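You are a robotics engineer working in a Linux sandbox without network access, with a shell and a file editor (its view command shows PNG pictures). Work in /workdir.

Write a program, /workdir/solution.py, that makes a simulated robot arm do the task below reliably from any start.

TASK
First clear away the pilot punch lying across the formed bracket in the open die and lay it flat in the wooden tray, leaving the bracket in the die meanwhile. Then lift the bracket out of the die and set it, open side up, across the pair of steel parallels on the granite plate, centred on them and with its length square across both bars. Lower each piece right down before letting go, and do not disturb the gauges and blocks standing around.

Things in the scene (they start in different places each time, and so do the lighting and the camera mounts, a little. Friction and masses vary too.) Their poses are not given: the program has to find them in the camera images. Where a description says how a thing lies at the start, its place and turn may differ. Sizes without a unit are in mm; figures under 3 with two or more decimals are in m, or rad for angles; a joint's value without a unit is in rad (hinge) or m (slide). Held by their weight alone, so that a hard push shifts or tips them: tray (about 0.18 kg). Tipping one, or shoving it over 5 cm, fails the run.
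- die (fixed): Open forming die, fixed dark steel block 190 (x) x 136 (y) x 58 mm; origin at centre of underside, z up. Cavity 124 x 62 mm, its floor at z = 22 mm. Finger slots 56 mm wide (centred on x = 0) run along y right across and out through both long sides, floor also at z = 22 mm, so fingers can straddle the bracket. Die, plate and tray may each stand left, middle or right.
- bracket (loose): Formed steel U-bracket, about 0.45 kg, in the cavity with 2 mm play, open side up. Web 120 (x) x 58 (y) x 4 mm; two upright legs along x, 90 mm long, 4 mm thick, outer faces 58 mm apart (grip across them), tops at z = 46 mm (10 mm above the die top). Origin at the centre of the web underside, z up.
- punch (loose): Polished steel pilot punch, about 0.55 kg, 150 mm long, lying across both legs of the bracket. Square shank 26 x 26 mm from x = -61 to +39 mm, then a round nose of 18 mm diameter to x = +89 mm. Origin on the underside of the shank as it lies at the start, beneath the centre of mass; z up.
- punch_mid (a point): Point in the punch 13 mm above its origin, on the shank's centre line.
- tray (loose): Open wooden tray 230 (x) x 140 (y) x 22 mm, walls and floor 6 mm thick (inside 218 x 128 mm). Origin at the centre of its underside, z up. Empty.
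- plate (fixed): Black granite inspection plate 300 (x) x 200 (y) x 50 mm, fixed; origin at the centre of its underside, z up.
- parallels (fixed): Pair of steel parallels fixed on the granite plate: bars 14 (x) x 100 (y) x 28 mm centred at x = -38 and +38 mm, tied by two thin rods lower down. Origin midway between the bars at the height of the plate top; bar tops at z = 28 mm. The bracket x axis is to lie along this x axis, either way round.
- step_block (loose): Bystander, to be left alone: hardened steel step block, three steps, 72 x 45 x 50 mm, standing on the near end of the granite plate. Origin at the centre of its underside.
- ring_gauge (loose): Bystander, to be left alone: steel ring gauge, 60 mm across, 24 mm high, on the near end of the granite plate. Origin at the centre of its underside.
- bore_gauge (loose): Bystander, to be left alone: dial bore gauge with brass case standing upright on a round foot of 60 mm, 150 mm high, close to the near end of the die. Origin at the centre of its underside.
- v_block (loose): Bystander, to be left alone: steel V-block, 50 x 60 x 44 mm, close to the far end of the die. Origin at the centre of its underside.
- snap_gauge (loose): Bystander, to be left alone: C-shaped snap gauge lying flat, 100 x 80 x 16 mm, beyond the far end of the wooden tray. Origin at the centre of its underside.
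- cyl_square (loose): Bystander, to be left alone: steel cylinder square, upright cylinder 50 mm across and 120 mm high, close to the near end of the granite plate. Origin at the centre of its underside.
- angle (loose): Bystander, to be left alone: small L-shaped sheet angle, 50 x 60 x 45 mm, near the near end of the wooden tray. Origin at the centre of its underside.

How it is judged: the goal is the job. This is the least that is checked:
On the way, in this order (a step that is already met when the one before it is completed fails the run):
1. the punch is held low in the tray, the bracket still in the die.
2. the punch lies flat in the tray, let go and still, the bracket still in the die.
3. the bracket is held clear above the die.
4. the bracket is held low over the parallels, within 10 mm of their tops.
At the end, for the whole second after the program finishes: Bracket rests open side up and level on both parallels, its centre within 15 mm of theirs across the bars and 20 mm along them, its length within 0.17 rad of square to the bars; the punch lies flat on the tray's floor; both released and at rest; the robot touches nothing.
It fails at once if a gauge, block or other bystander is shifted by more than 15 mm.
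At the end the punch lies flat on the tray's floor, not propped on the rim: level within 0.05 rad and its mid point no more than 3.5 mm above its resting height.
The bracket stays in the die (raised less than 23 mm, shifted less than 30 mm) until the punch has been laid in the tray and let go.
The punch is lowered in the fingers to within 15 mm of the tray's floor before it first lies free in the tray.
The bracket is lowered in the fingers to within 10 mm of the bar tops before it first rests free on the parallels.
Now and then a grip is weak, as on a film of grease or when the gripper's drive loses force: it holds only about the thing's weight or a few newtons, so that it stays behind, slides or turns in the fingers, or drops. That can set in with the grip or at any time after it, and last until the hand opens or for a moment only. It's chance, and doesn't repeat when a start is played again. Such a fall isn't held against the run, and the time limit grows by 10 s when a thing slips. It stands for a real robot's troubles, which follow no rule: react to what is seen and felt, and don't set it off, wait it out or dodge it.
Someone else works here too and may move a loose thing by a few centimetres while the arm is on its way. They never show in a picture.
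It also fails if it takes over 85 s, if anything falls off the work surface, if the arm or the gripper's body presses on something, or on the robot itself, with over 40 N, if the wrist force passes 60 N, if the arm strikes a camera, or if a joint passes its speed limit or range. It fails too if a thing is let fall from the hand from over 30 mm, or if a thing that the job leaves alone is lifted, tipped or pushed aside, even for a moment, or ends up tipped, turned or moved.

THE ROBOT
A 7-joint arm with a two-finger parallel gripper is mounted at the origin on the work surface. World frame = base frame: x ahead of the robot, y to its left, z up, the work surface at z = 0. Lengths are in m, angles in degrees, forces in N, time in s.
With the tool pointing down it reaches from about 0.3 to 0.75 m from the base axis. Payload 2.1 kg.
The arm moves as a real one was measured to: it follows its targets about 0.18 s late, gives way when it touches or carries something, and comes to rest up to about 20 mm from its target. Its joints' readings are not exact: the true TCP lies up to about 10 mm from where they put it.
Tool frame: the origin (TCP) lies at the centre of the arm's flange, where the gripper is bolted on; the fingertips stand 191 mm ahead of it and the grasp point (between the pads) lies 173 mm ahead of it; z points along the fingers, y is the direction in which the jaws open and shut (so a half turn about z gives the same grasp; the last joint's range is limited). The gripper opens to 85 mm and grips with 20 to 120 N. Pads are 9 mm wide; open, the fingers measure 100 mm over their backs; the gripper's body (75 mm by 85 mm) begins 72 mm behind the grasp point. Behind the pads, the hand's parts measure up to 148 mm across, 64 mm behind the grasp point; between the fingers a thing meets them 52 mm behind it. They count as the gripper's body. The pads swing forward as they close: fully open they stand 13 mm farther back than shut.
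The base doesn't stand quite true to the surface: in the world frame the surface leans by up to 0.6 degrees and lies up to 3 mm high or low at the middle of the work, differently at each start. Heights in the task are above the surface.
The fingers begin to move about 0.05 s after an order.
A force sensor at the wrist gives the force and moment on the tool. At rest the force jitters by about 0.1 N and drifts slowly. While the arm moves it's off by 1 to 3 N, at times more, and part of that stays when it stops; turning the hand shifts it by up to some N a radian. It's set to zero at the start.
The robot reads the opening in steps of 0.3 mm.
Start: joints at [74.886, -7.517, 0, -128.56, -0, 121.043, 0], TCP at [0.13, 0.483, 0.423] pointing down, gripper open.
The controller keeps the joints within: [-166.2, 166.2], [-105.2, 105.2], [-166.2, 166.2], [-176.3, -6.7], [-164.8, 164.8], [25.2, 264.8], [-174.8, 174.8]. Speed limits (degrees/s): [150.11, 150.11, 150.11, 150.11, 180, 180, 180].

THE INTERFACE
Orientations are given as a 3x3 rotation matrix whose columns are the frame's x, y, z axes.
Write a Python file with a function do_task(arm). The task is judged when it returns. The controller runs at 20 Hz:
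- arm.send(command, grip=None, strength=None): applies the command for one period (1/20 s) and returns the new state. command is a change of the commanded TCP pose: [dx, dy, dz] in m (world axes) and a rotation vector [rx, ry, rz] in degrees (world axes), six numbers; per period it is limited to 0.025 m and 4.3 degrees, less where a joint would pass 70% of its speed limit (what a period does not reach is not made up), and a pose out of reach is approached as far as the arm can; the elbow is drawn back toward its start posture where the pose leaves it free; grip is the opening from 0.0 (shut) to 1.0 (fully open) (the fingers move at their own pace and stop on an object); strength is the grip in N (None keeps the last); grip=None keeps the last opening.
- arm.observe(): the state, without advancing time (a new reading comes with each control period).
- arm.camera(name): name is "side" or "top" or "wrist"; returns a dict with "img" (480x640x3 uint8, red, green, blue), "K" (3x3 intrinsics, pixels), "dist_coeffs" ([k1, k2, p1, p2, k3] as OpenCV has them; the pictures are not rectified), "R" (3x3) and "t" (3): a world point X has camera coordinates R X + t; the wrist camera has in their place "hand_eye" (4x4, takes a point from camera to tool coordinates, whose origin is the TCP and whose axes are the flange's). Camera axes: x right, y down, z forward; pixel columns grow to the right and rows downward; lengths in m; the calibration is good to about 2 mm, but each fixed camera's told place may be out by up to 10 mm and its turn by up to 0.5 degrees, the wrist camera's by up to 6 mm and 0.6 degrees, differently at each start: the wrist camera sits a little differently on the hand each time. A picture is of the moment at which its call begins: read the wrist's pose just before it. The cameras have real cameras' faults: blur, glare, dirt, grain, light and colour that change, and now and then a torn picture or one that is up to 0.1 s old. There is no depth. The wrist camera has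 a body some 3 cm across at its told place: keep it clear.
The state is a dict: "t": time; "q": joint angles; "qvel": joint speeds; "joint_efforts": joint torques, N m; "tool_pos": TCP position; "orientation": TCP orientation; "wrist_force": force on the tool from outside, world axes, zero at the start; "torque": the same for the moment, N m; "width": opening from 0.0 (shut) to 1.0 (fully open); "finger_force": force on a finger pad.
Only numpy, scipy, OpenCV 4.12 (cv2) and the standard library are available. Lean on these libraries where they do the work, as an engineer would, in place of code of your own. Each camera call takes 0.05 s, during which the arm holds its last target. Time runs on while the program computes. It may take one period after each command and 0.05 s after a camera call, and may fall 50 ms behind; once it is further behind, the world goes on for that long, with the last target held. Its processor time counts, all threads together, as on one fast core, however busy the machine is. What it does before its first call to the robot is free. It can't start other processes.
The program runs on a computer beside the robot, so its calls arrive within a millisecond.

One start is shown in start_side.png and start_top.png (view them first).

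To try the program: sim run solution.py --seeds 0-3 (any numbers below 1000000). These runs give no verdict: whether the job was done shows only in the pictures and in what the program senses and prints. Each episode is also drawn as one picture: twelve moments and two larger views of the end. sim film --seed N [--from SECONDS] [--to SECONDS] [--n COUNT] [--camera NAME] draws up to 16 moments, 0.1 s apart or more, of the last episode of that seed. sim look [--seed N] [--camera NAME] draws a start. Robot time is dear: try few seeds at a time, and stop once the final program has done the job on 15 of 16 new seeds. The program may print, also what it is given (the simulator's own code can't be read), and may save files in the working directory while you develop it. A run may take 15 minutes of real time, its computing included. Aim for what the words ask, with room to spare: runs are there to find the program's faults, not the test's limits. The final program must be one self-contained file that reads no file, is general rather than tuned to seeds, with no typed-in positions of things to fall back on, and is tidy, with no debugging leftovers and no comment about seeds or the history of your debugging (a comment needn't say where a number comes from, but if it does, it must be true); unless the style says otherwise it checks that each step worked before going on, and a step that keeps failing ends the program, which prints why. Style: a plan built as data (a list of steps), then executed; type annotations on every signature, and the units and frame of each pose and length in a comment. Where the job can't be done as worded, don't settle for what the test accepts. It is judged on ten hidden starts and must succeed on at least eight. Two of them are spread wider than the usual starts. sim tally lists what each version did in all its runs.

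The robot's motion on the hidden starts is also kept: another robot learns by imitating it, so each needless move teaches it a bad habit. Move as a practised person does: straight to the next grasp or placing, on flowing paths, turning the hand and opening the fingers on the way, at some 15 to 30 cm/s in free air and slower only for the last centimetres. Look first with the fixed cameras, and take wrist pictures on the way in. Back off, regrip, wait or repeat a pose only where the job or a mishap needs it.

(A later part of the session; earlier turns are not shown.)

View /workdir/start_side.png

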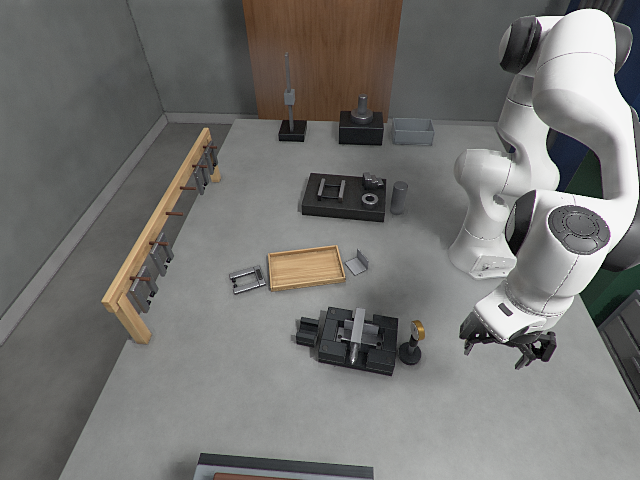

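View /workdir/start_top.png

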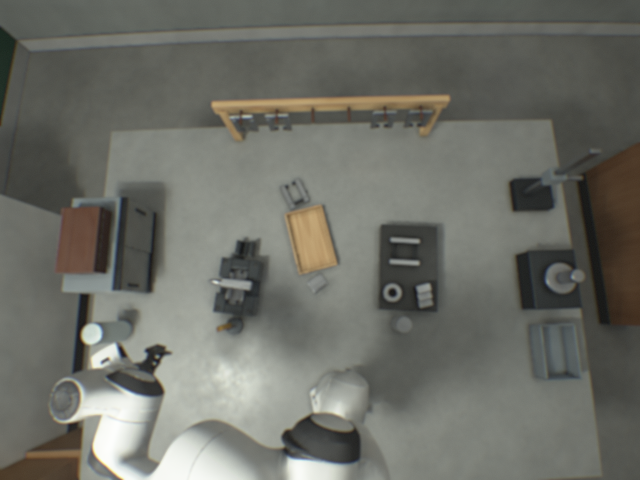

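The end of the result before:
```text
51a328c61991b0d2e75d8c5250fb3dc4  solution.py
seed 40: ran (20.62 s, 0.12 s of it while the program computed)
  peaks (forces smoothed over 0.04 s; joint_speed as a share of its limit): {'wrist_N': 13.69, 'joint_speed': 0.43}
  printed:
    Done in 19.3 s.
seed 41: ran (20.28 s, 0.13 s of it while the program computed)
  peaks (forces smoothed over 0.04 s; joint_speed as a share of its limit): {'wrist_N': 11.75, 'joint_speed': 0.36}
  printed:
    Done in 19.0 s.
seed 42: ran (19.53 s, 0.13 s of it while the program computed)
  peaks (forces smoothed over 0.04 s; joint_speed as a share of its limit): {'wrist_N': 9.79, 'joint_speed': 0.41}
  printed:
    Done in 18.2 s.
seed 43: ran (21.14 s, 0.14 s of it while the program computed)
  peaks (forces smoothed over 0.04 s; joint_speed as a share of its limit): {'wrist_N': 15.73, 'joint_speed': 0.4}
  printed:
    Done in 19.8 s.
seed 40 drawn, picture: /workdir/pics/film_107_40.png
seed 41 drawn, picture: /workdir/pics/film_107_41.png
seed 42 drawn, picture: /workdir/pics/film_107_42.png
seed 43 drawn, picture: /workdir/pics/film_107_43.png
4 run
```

```bash
cd /workdir && cat > ends.py <<'E'
import sys,cv2,numpy as np
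ims=[]
for f in sys.argv[1:]:
    im=cv2.imread(f); w=im[675:,:600]; t=im[675+120:675+345,600+150:600+450]
    t=cv2.resize(t,(600,450),interpolation=cv2.INTER_CUBIC)
    s=cv2.resize(im[30:200,60:240],(424,450),interpolation=cv2.INTER_CUBIC)[:, :0]
    o=np.hstack([w[:,100:460],t]); cv2.putText(o,f[-6:-4],(5,60),0,1,(0,255,255),2); ims.append(o)
while len(ims)%2: ims.append(ims[0]*0)
cv2.imwrite('m0.png',np.vstack([np.hstack(ims[i:i+2]) for i in range(0,len(ims),2)]))
E
python3 ends.py pics/film_107_4[0-3].png
```

View /workdir/m0.png

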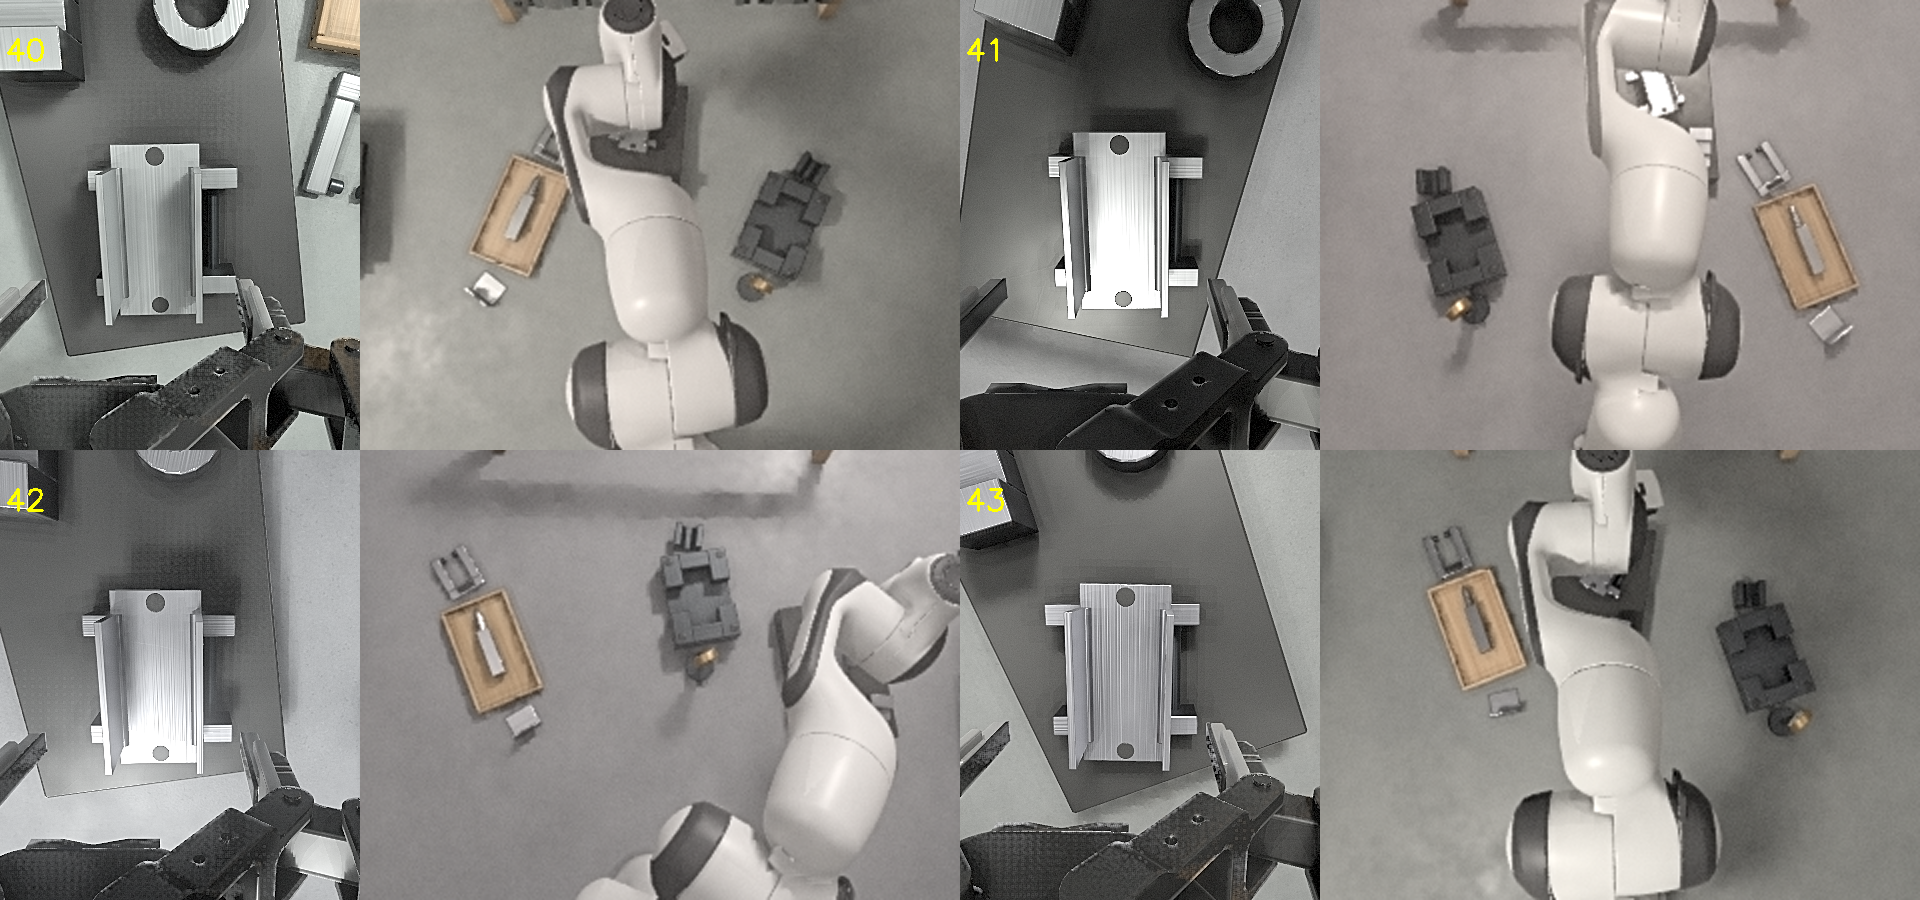

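```bash
cd /workdir && sim run solution.py --seeds 44-49 | tee last.txt; python3 ends.py $(grep -o '/workdir/pics/film[0-9_]*.png' last.txt)
```

View /workdir/m0.png

```text
seed 44: ran (24.14 s, 0.14 s of it while the program computed)
  peaks (forces smoothed over 0.04 s; joint_speed as a share of its limit): {'wrist_N': 8.97, 'joint_speed': 0.46}
  printed:
    Done in 22.8 s.
seed 45: ran (20.27 s, 0.47 s of it while the program computed)
  peaks (forces smoothed over 0.04 s; joint_speed as a share of its limit): {'wrist_N': 10.66, 'joint_speed': 0.25}
  printed:
    Done in 19.0 s.
seed 46: ran (19.23 s, 0.13 s of it while the program computed)
  peaks (forces smoothed over 0.04 s; joint_speed as a share of its limit): {'wrist_N': 12.44, 'joint_speed': 0.39}
  printed:
    Done in 17.9 s.
seed 47: ran (23.2 s, 0.15 s of it while the program computed)
  peaks (forces smoothed over 0.04 s; joint_speed as a share of its limit): {'wrist_N': 10.51, 'joint_speed': 0.4}
  printed:
    Done in 21.9 s.
seed 48: ran (21.37 s, 0.42 s of it while the program computed)
  peaks (forces smoothed over 0.04 s; joint_speed as a share of its limit): {'wrist_N': 10.85, 'joint_speed': 0.4}
  printed:
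    Done in 20.1 s.
seed 49: ran (21.23 s, 0.08 s of it while the program computed)
  peaks (forces smoothed over 0.04 s; joint_speed as a share of its limit): {'wrist_N': 10.17, 'joint_speed': 0.39}
  printed:
    Done in 19.9 s.
seed 44 drawn, picture: /workdir/pics/film_113_44.png
seed 45 drawn, picture: /workdir/pics/film_113_45.png
seed 46 drawn, picture: /workdir/pics/film_113_46.png
seed 47 drawn, picture: /workdir/pics/film_113_47.png
seed 48 drawn, picture: /workdir/pics/film_113_48.png
seed 49 drawn, picture: /workdir/pics/film_113_49.png
6 run
```

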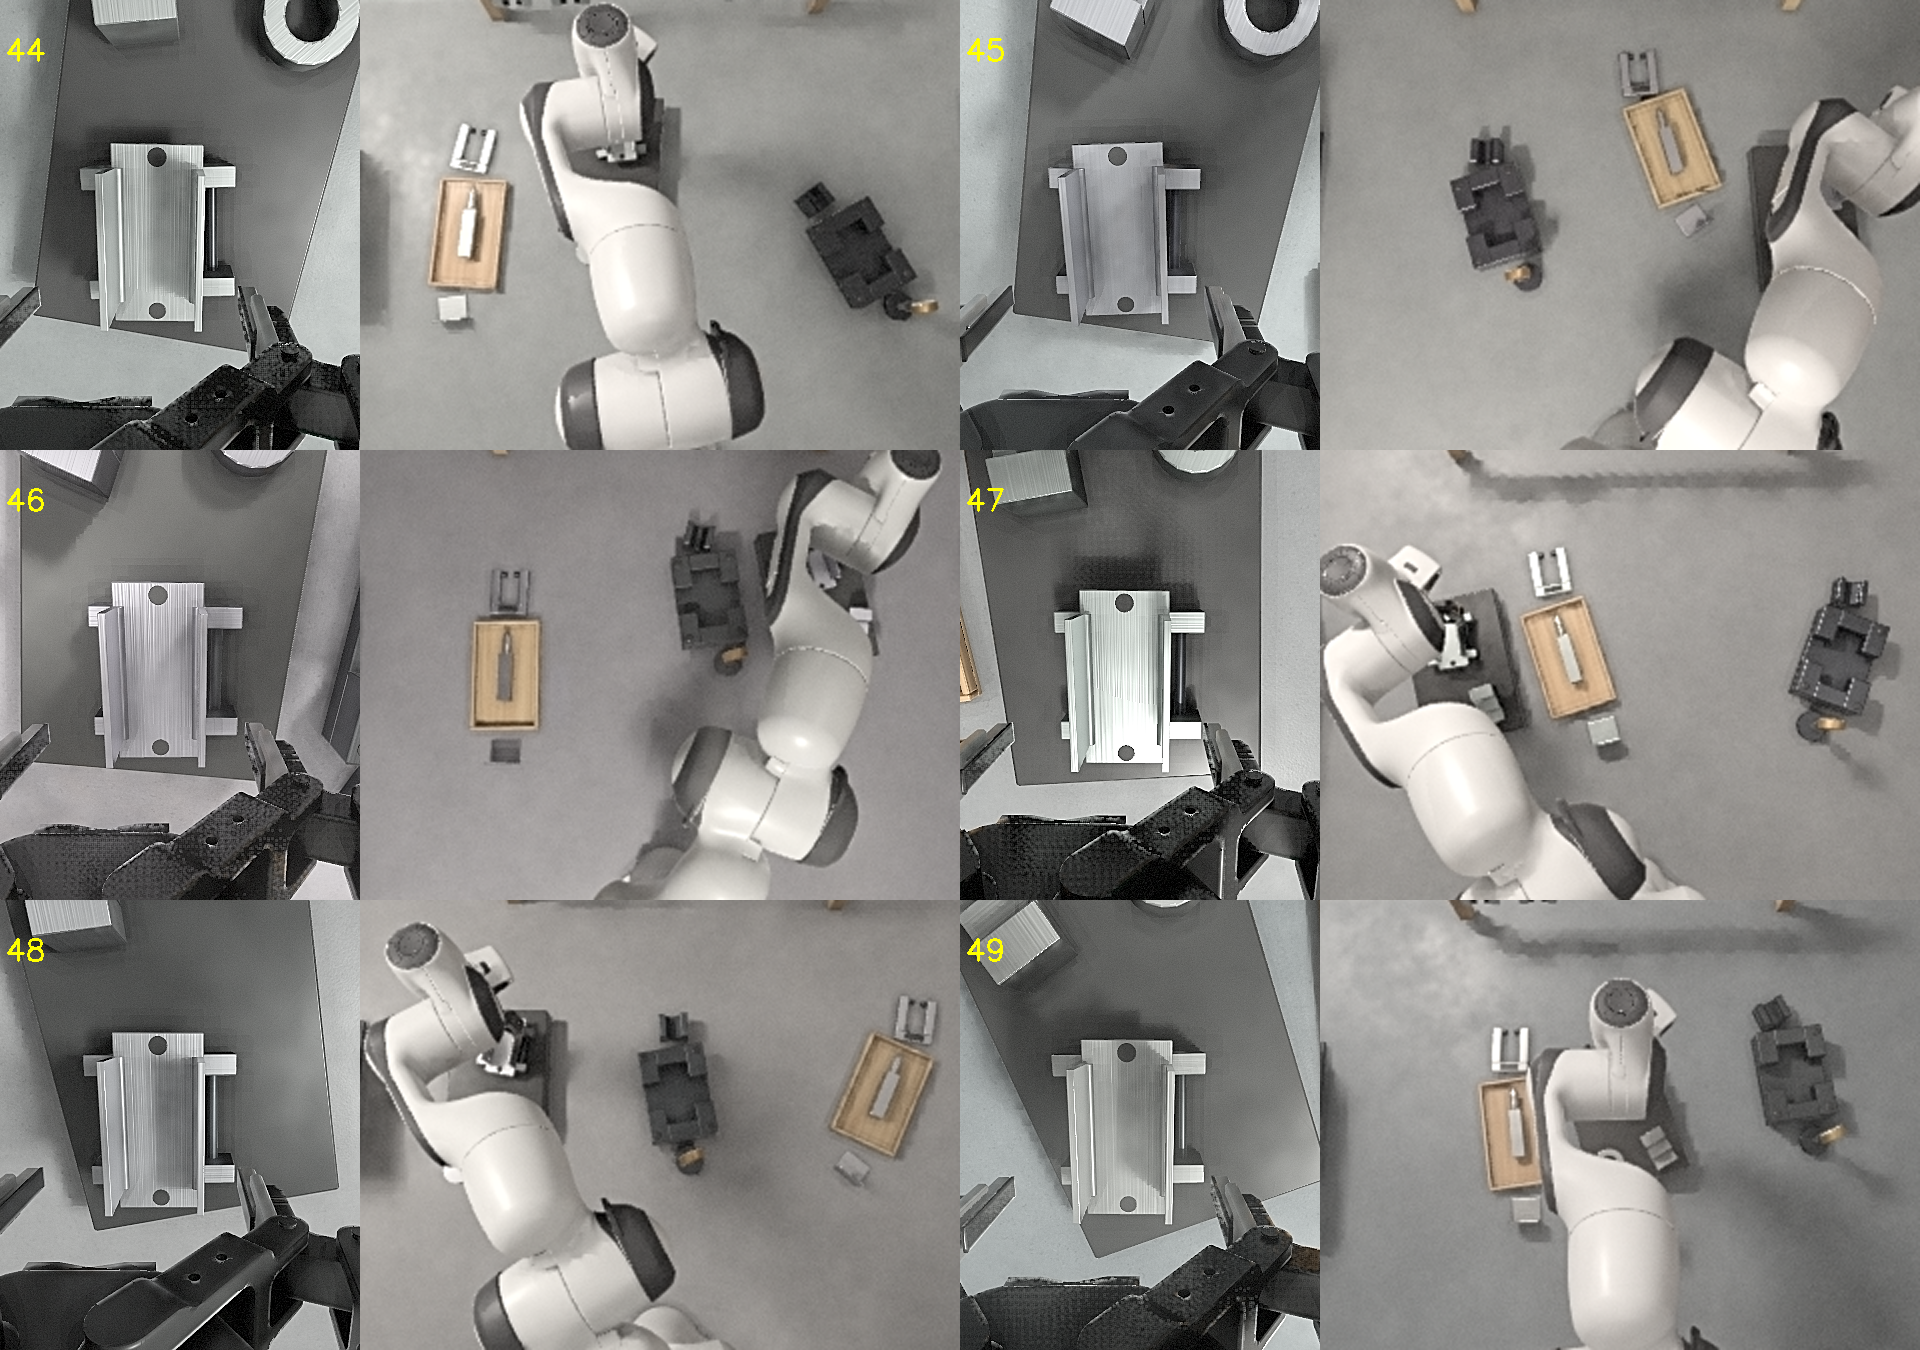

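```bash
cd /workdir && sim run solution.py --seeds 50-55 | tee last.txt; python3 ends.py $(grep -o '/workdir/pics/film[0-9_]*.png' last.txt)
```

View /workdir/m0.png

```text
seed 50: ran (19.77 s, 0.12 s of it while the program computed)
  peaks (forces smoothed over 0.04 s; joint_speed as a share of its limit): {'wrist_N': 9.79, 'joint_speed': 0.3}
  printed:
    Done in 18.5 s.
seed 51: ran (18.52 s, 0.12 s of it while the program computed)
  peaks (forces smoothed over 0.04 s; joint_speed as a share of its limit): {'wrist_N': 13.08, 'joint_speed': 0.31}
  printed:
    Done in 17.2 s.
seed 52: ran (21.35 s, 0.1 s of it while the program computed)
  peaks (forces smoothed over 0.04 s; joint_speed as a share of its limit): {'wrist_N': 10.51, 'joint_speed': 0.37}
  printed:
    Done in 20.1 s.
seed 53: ran (18.83 s, 0.13 s of it while the program computed)
  peaks (forces smoothed over 0.04 s; joint_speed as a share of its limit): {'wrist_N': 10.99, 'joint_speed': 0.34}
  printed:
    At 13.2 s, carry: the hand met something in its way.
    Done in 17.5 s.
seed 54: ran (21.75 s, 0.1 s of it while the program computed)
  peaks (forces smoothed over 0.04 s; joint_speed as a share of its limit): {'wrist_N': 10.1, 'joint_speed': 0.38}
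  printed:
    Done in 20.4 s.
seed 55: ran (20.02 s, 0.12 s of it while the program computed)
  peaks (forces smoothed over 0.04 s; joint_speed as a share of its limit): {'wrist_N': 9.0, 'joint_speed': 0.29}
  printed:
    Done in 18.7 s.
seed 50 drawn, picture: /workdir/pics/film_119_50.png
seed 51 drawn, picture: /workdir/pics/film_119_51.png
seed 52 drawn, picture: /workdir/pics/film_119_52.png
seed 53 drawn, picture: /workdir/pics/film_119_53.png
seed 54 drawn, picture: /workdir/pics/film_119_54.png
seed 55 drawn, picture: /workdir/pics/film_119_55.png
6 run
```

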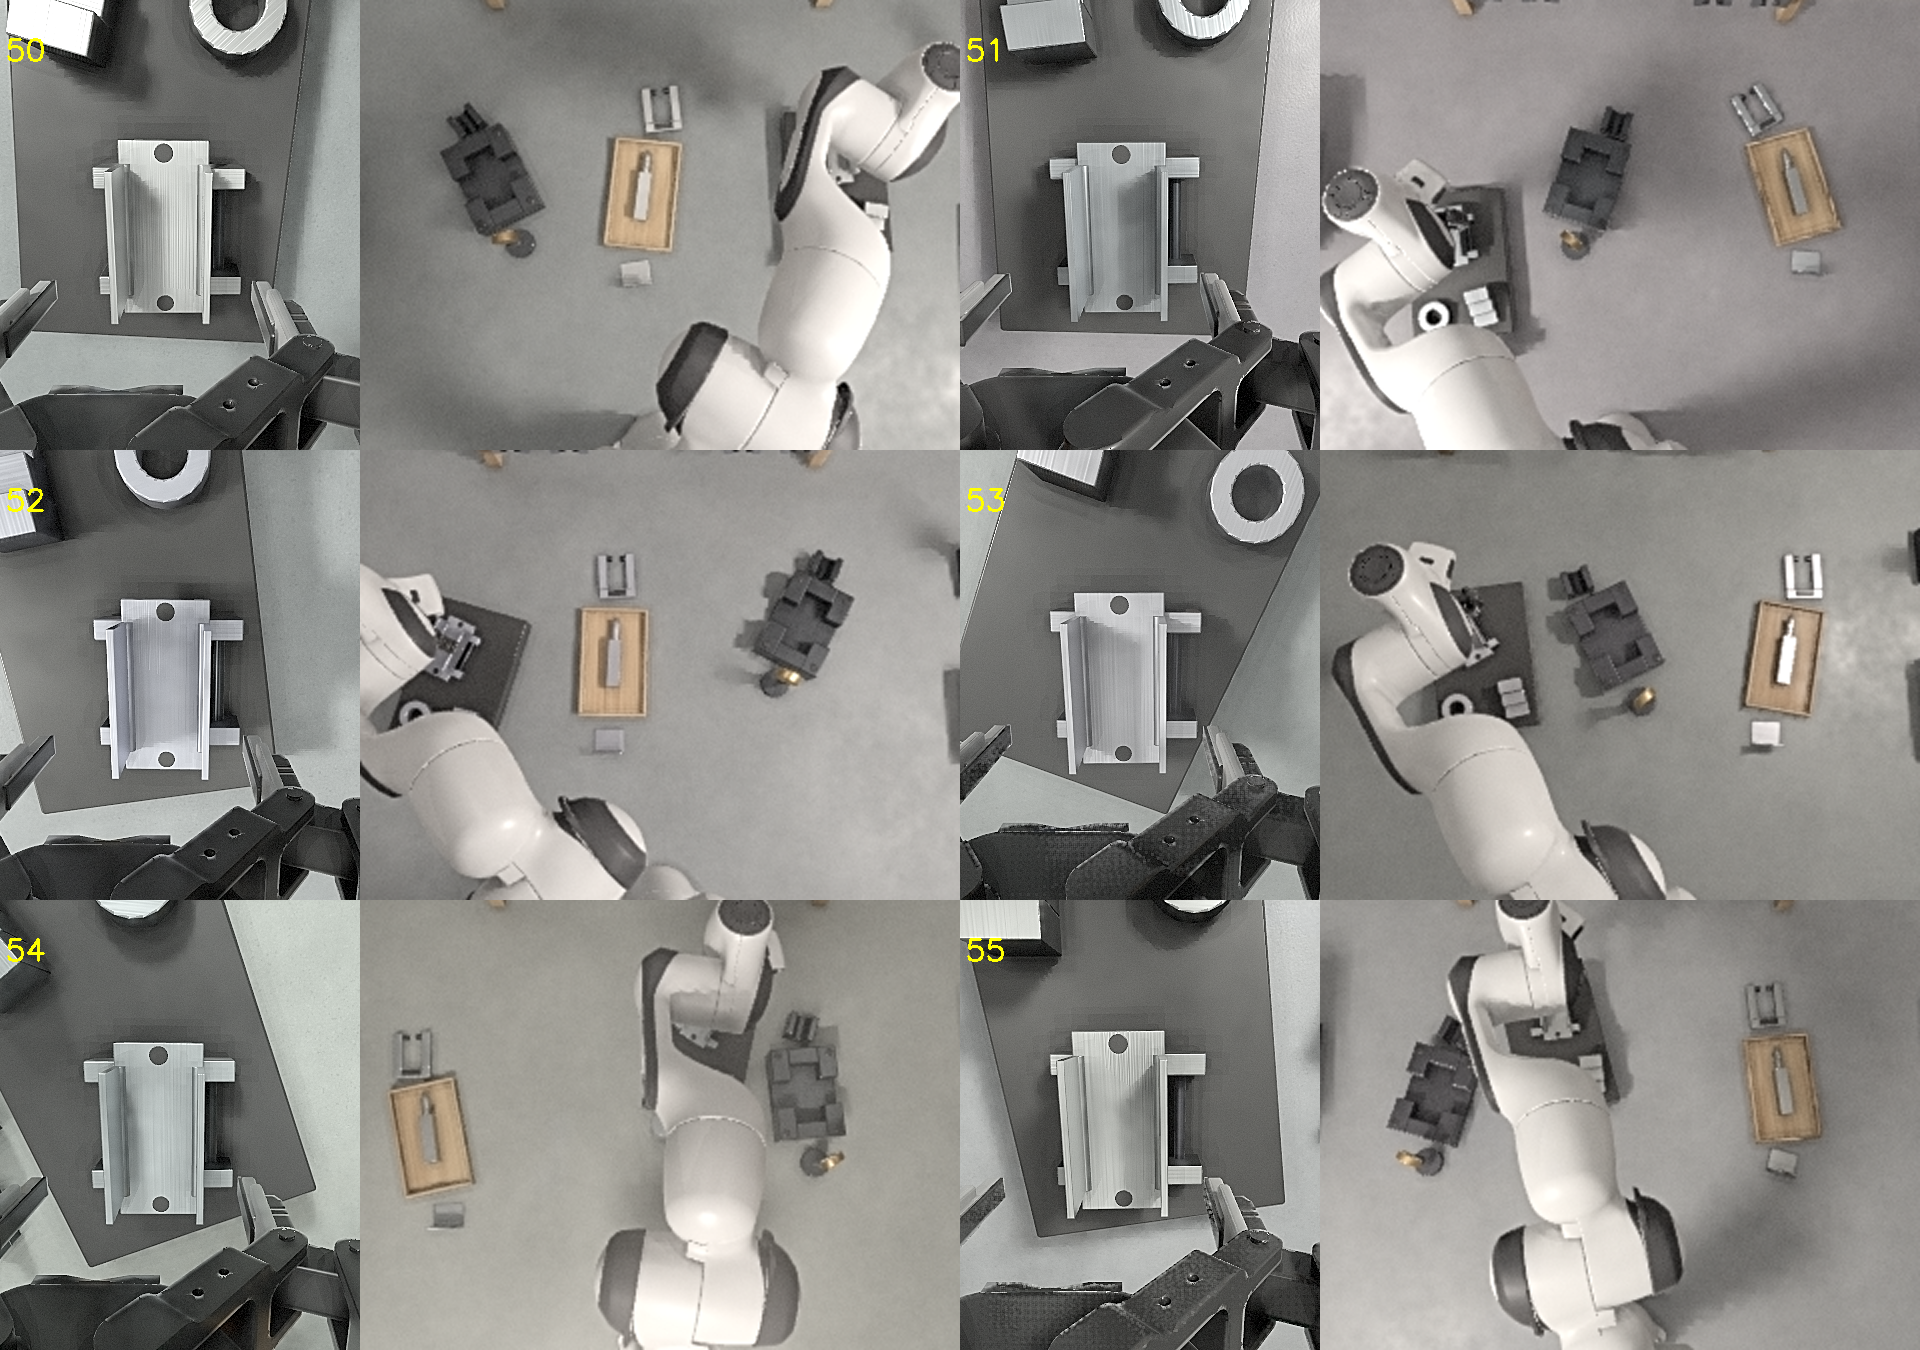

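```bash
cd /workdir && md5sum solution.py; sim film --seed 53 --from 11.6 --to 14.6 --n 16 --camera wrist; sim film --seed 45 --from 6 --to 20 --n 16 --camera wrist; sim film --seed 48 --from 7 --to 21 --n 16 --camera wrist; sim tally | tail -25
```

```text
51a328c61991b0d2e75d8c5250fb3dc4  solution.py
picture: /workdir/pics/part_0_53.png
picture: /workdir/pics/part_1_45.png
picture: /workdir/pics/part_2_48.png
versions 1-7: 33 runs
version 8, dev.py: 1 runs, on seeds 5; peak wrist force 11 N, highest fall 0 mm, largest shift of a thing to be left alone 0 mm
version 9, dev.py: 4 runs, on seeds 11-14; peak wrist force 17 N, highest fall 151 mm, largest shift of a thing to be left alone 39 mm
version 10, dev.py: 4 runs, on seeds 15-18; peak wrist force 43 N, highest fall 152 mm, largest shift of a thing to be left alone 0 mm
version 11, probe2.py: 40 runs, on seeds 100-139; peak wrist force 0 N, highest fall 0 mm, largest shift of a thing to be left alone 0 mm
version 12, dev.py: 6 runs, on seeds 18-23; peak wrist force 12 N, highest fall 1 mm, largest shift of a thing to be left alone 0 mm
version 13, dev.py: 2 runs, on seeds 21-22; peak wrist force 11 N, highest fall 0 mm, largest shift of a thing to be left alone 0 mm
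version 14, dev.py: 4 runs, on seeds 24-27; peak wrist force 14 N, highest fall 0 mm, largest shift of a thing to be left alone 0 mm
version 15, dev.py: 2 runs, on seeds 28-29; peak wrist force 12 N, highest fall 2 mm, largest shift of a thing to be left alone 0 mm
version 16, dev.py: 3 runs, on seeds 30-32; peak wrist force 10 N, highest fall 105 mm, largest shift of a thing to be left alone 4 mm
version 17, dev.py: 3 runs, on seeds 31,33-34; peak wrist force 33 N, highest fall 146 mm, largest shift of a thing to be left alone 5 mm
version 18, dev.py: 1 runs, on seeds 34; peak wrist force 34 N, highest fall 119 mm, largest shift of a thing to be left alone 0 mm
version 19, solution.py as it stands: 16 runs, on seeds 40-55; peak wrist force 16 N, highest fall 2 mm, largest shift of a thing to be left alone 0 mm
```

View /workdir/pics/part_0_53.png

View /workdir/pics/part_1_45.png

View /workdir/pics/part_2_48.png

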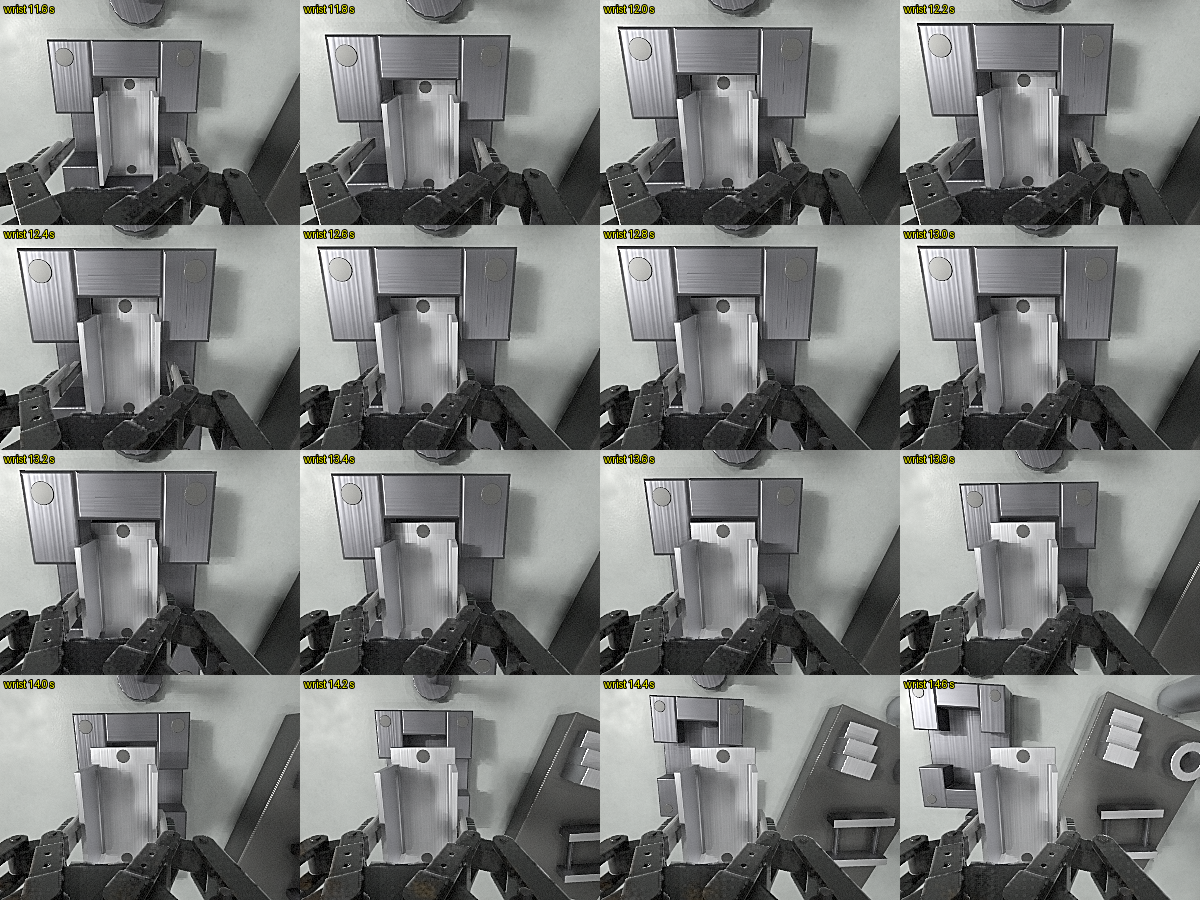

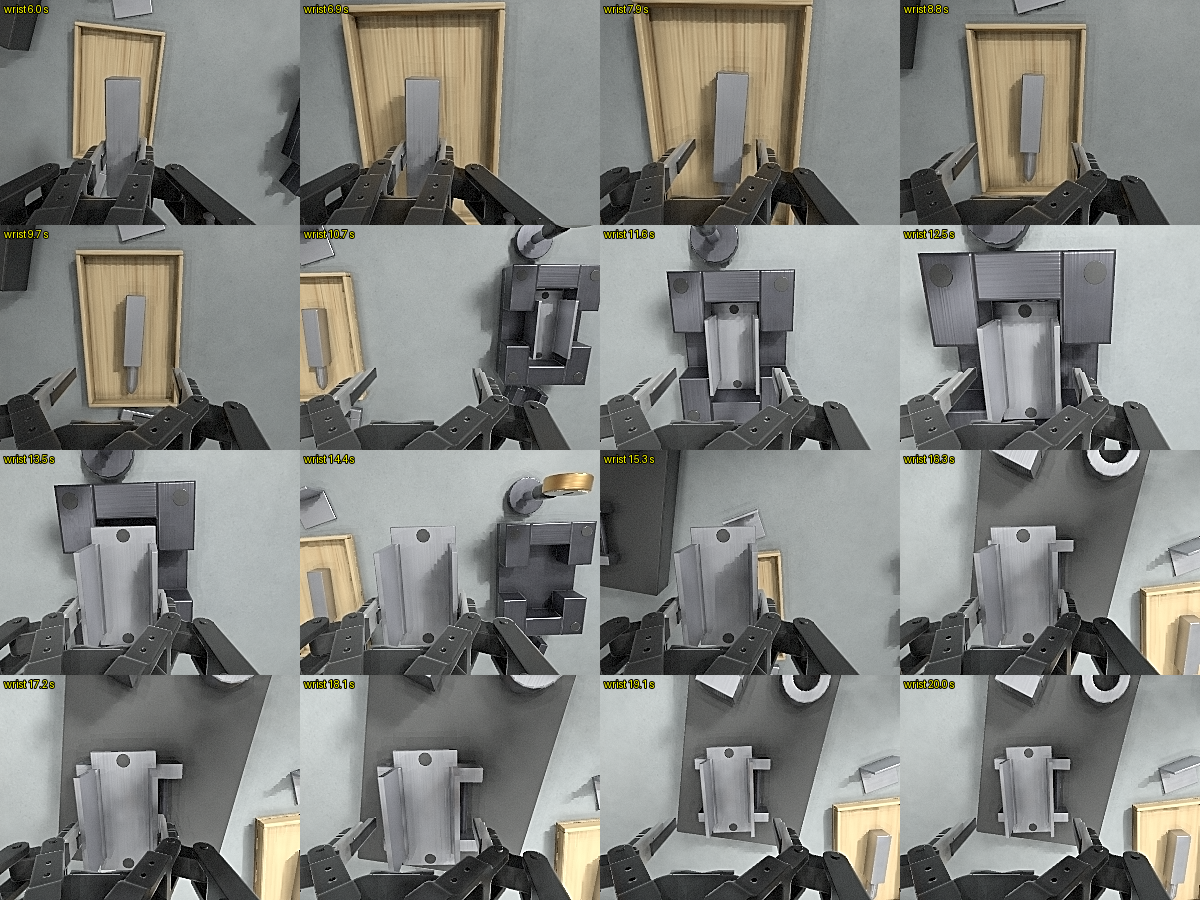

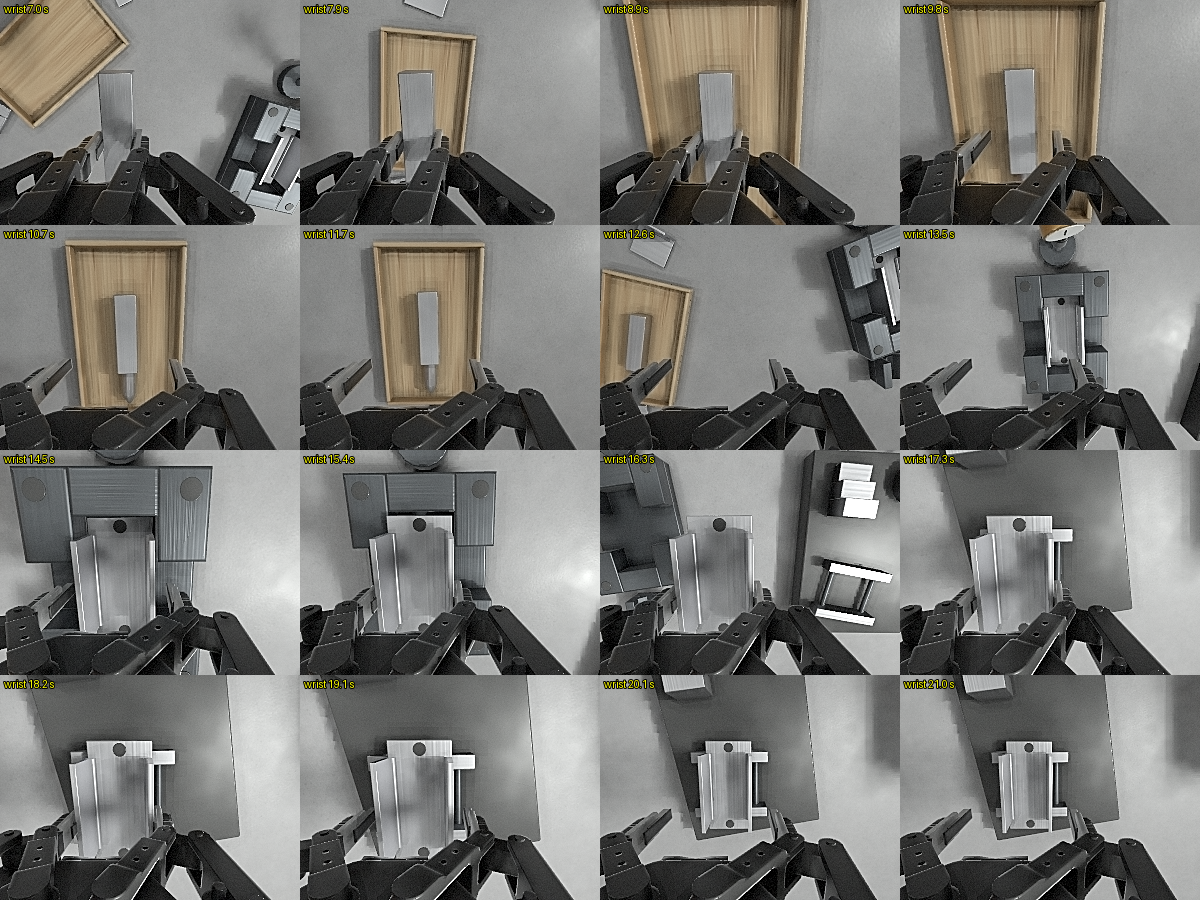

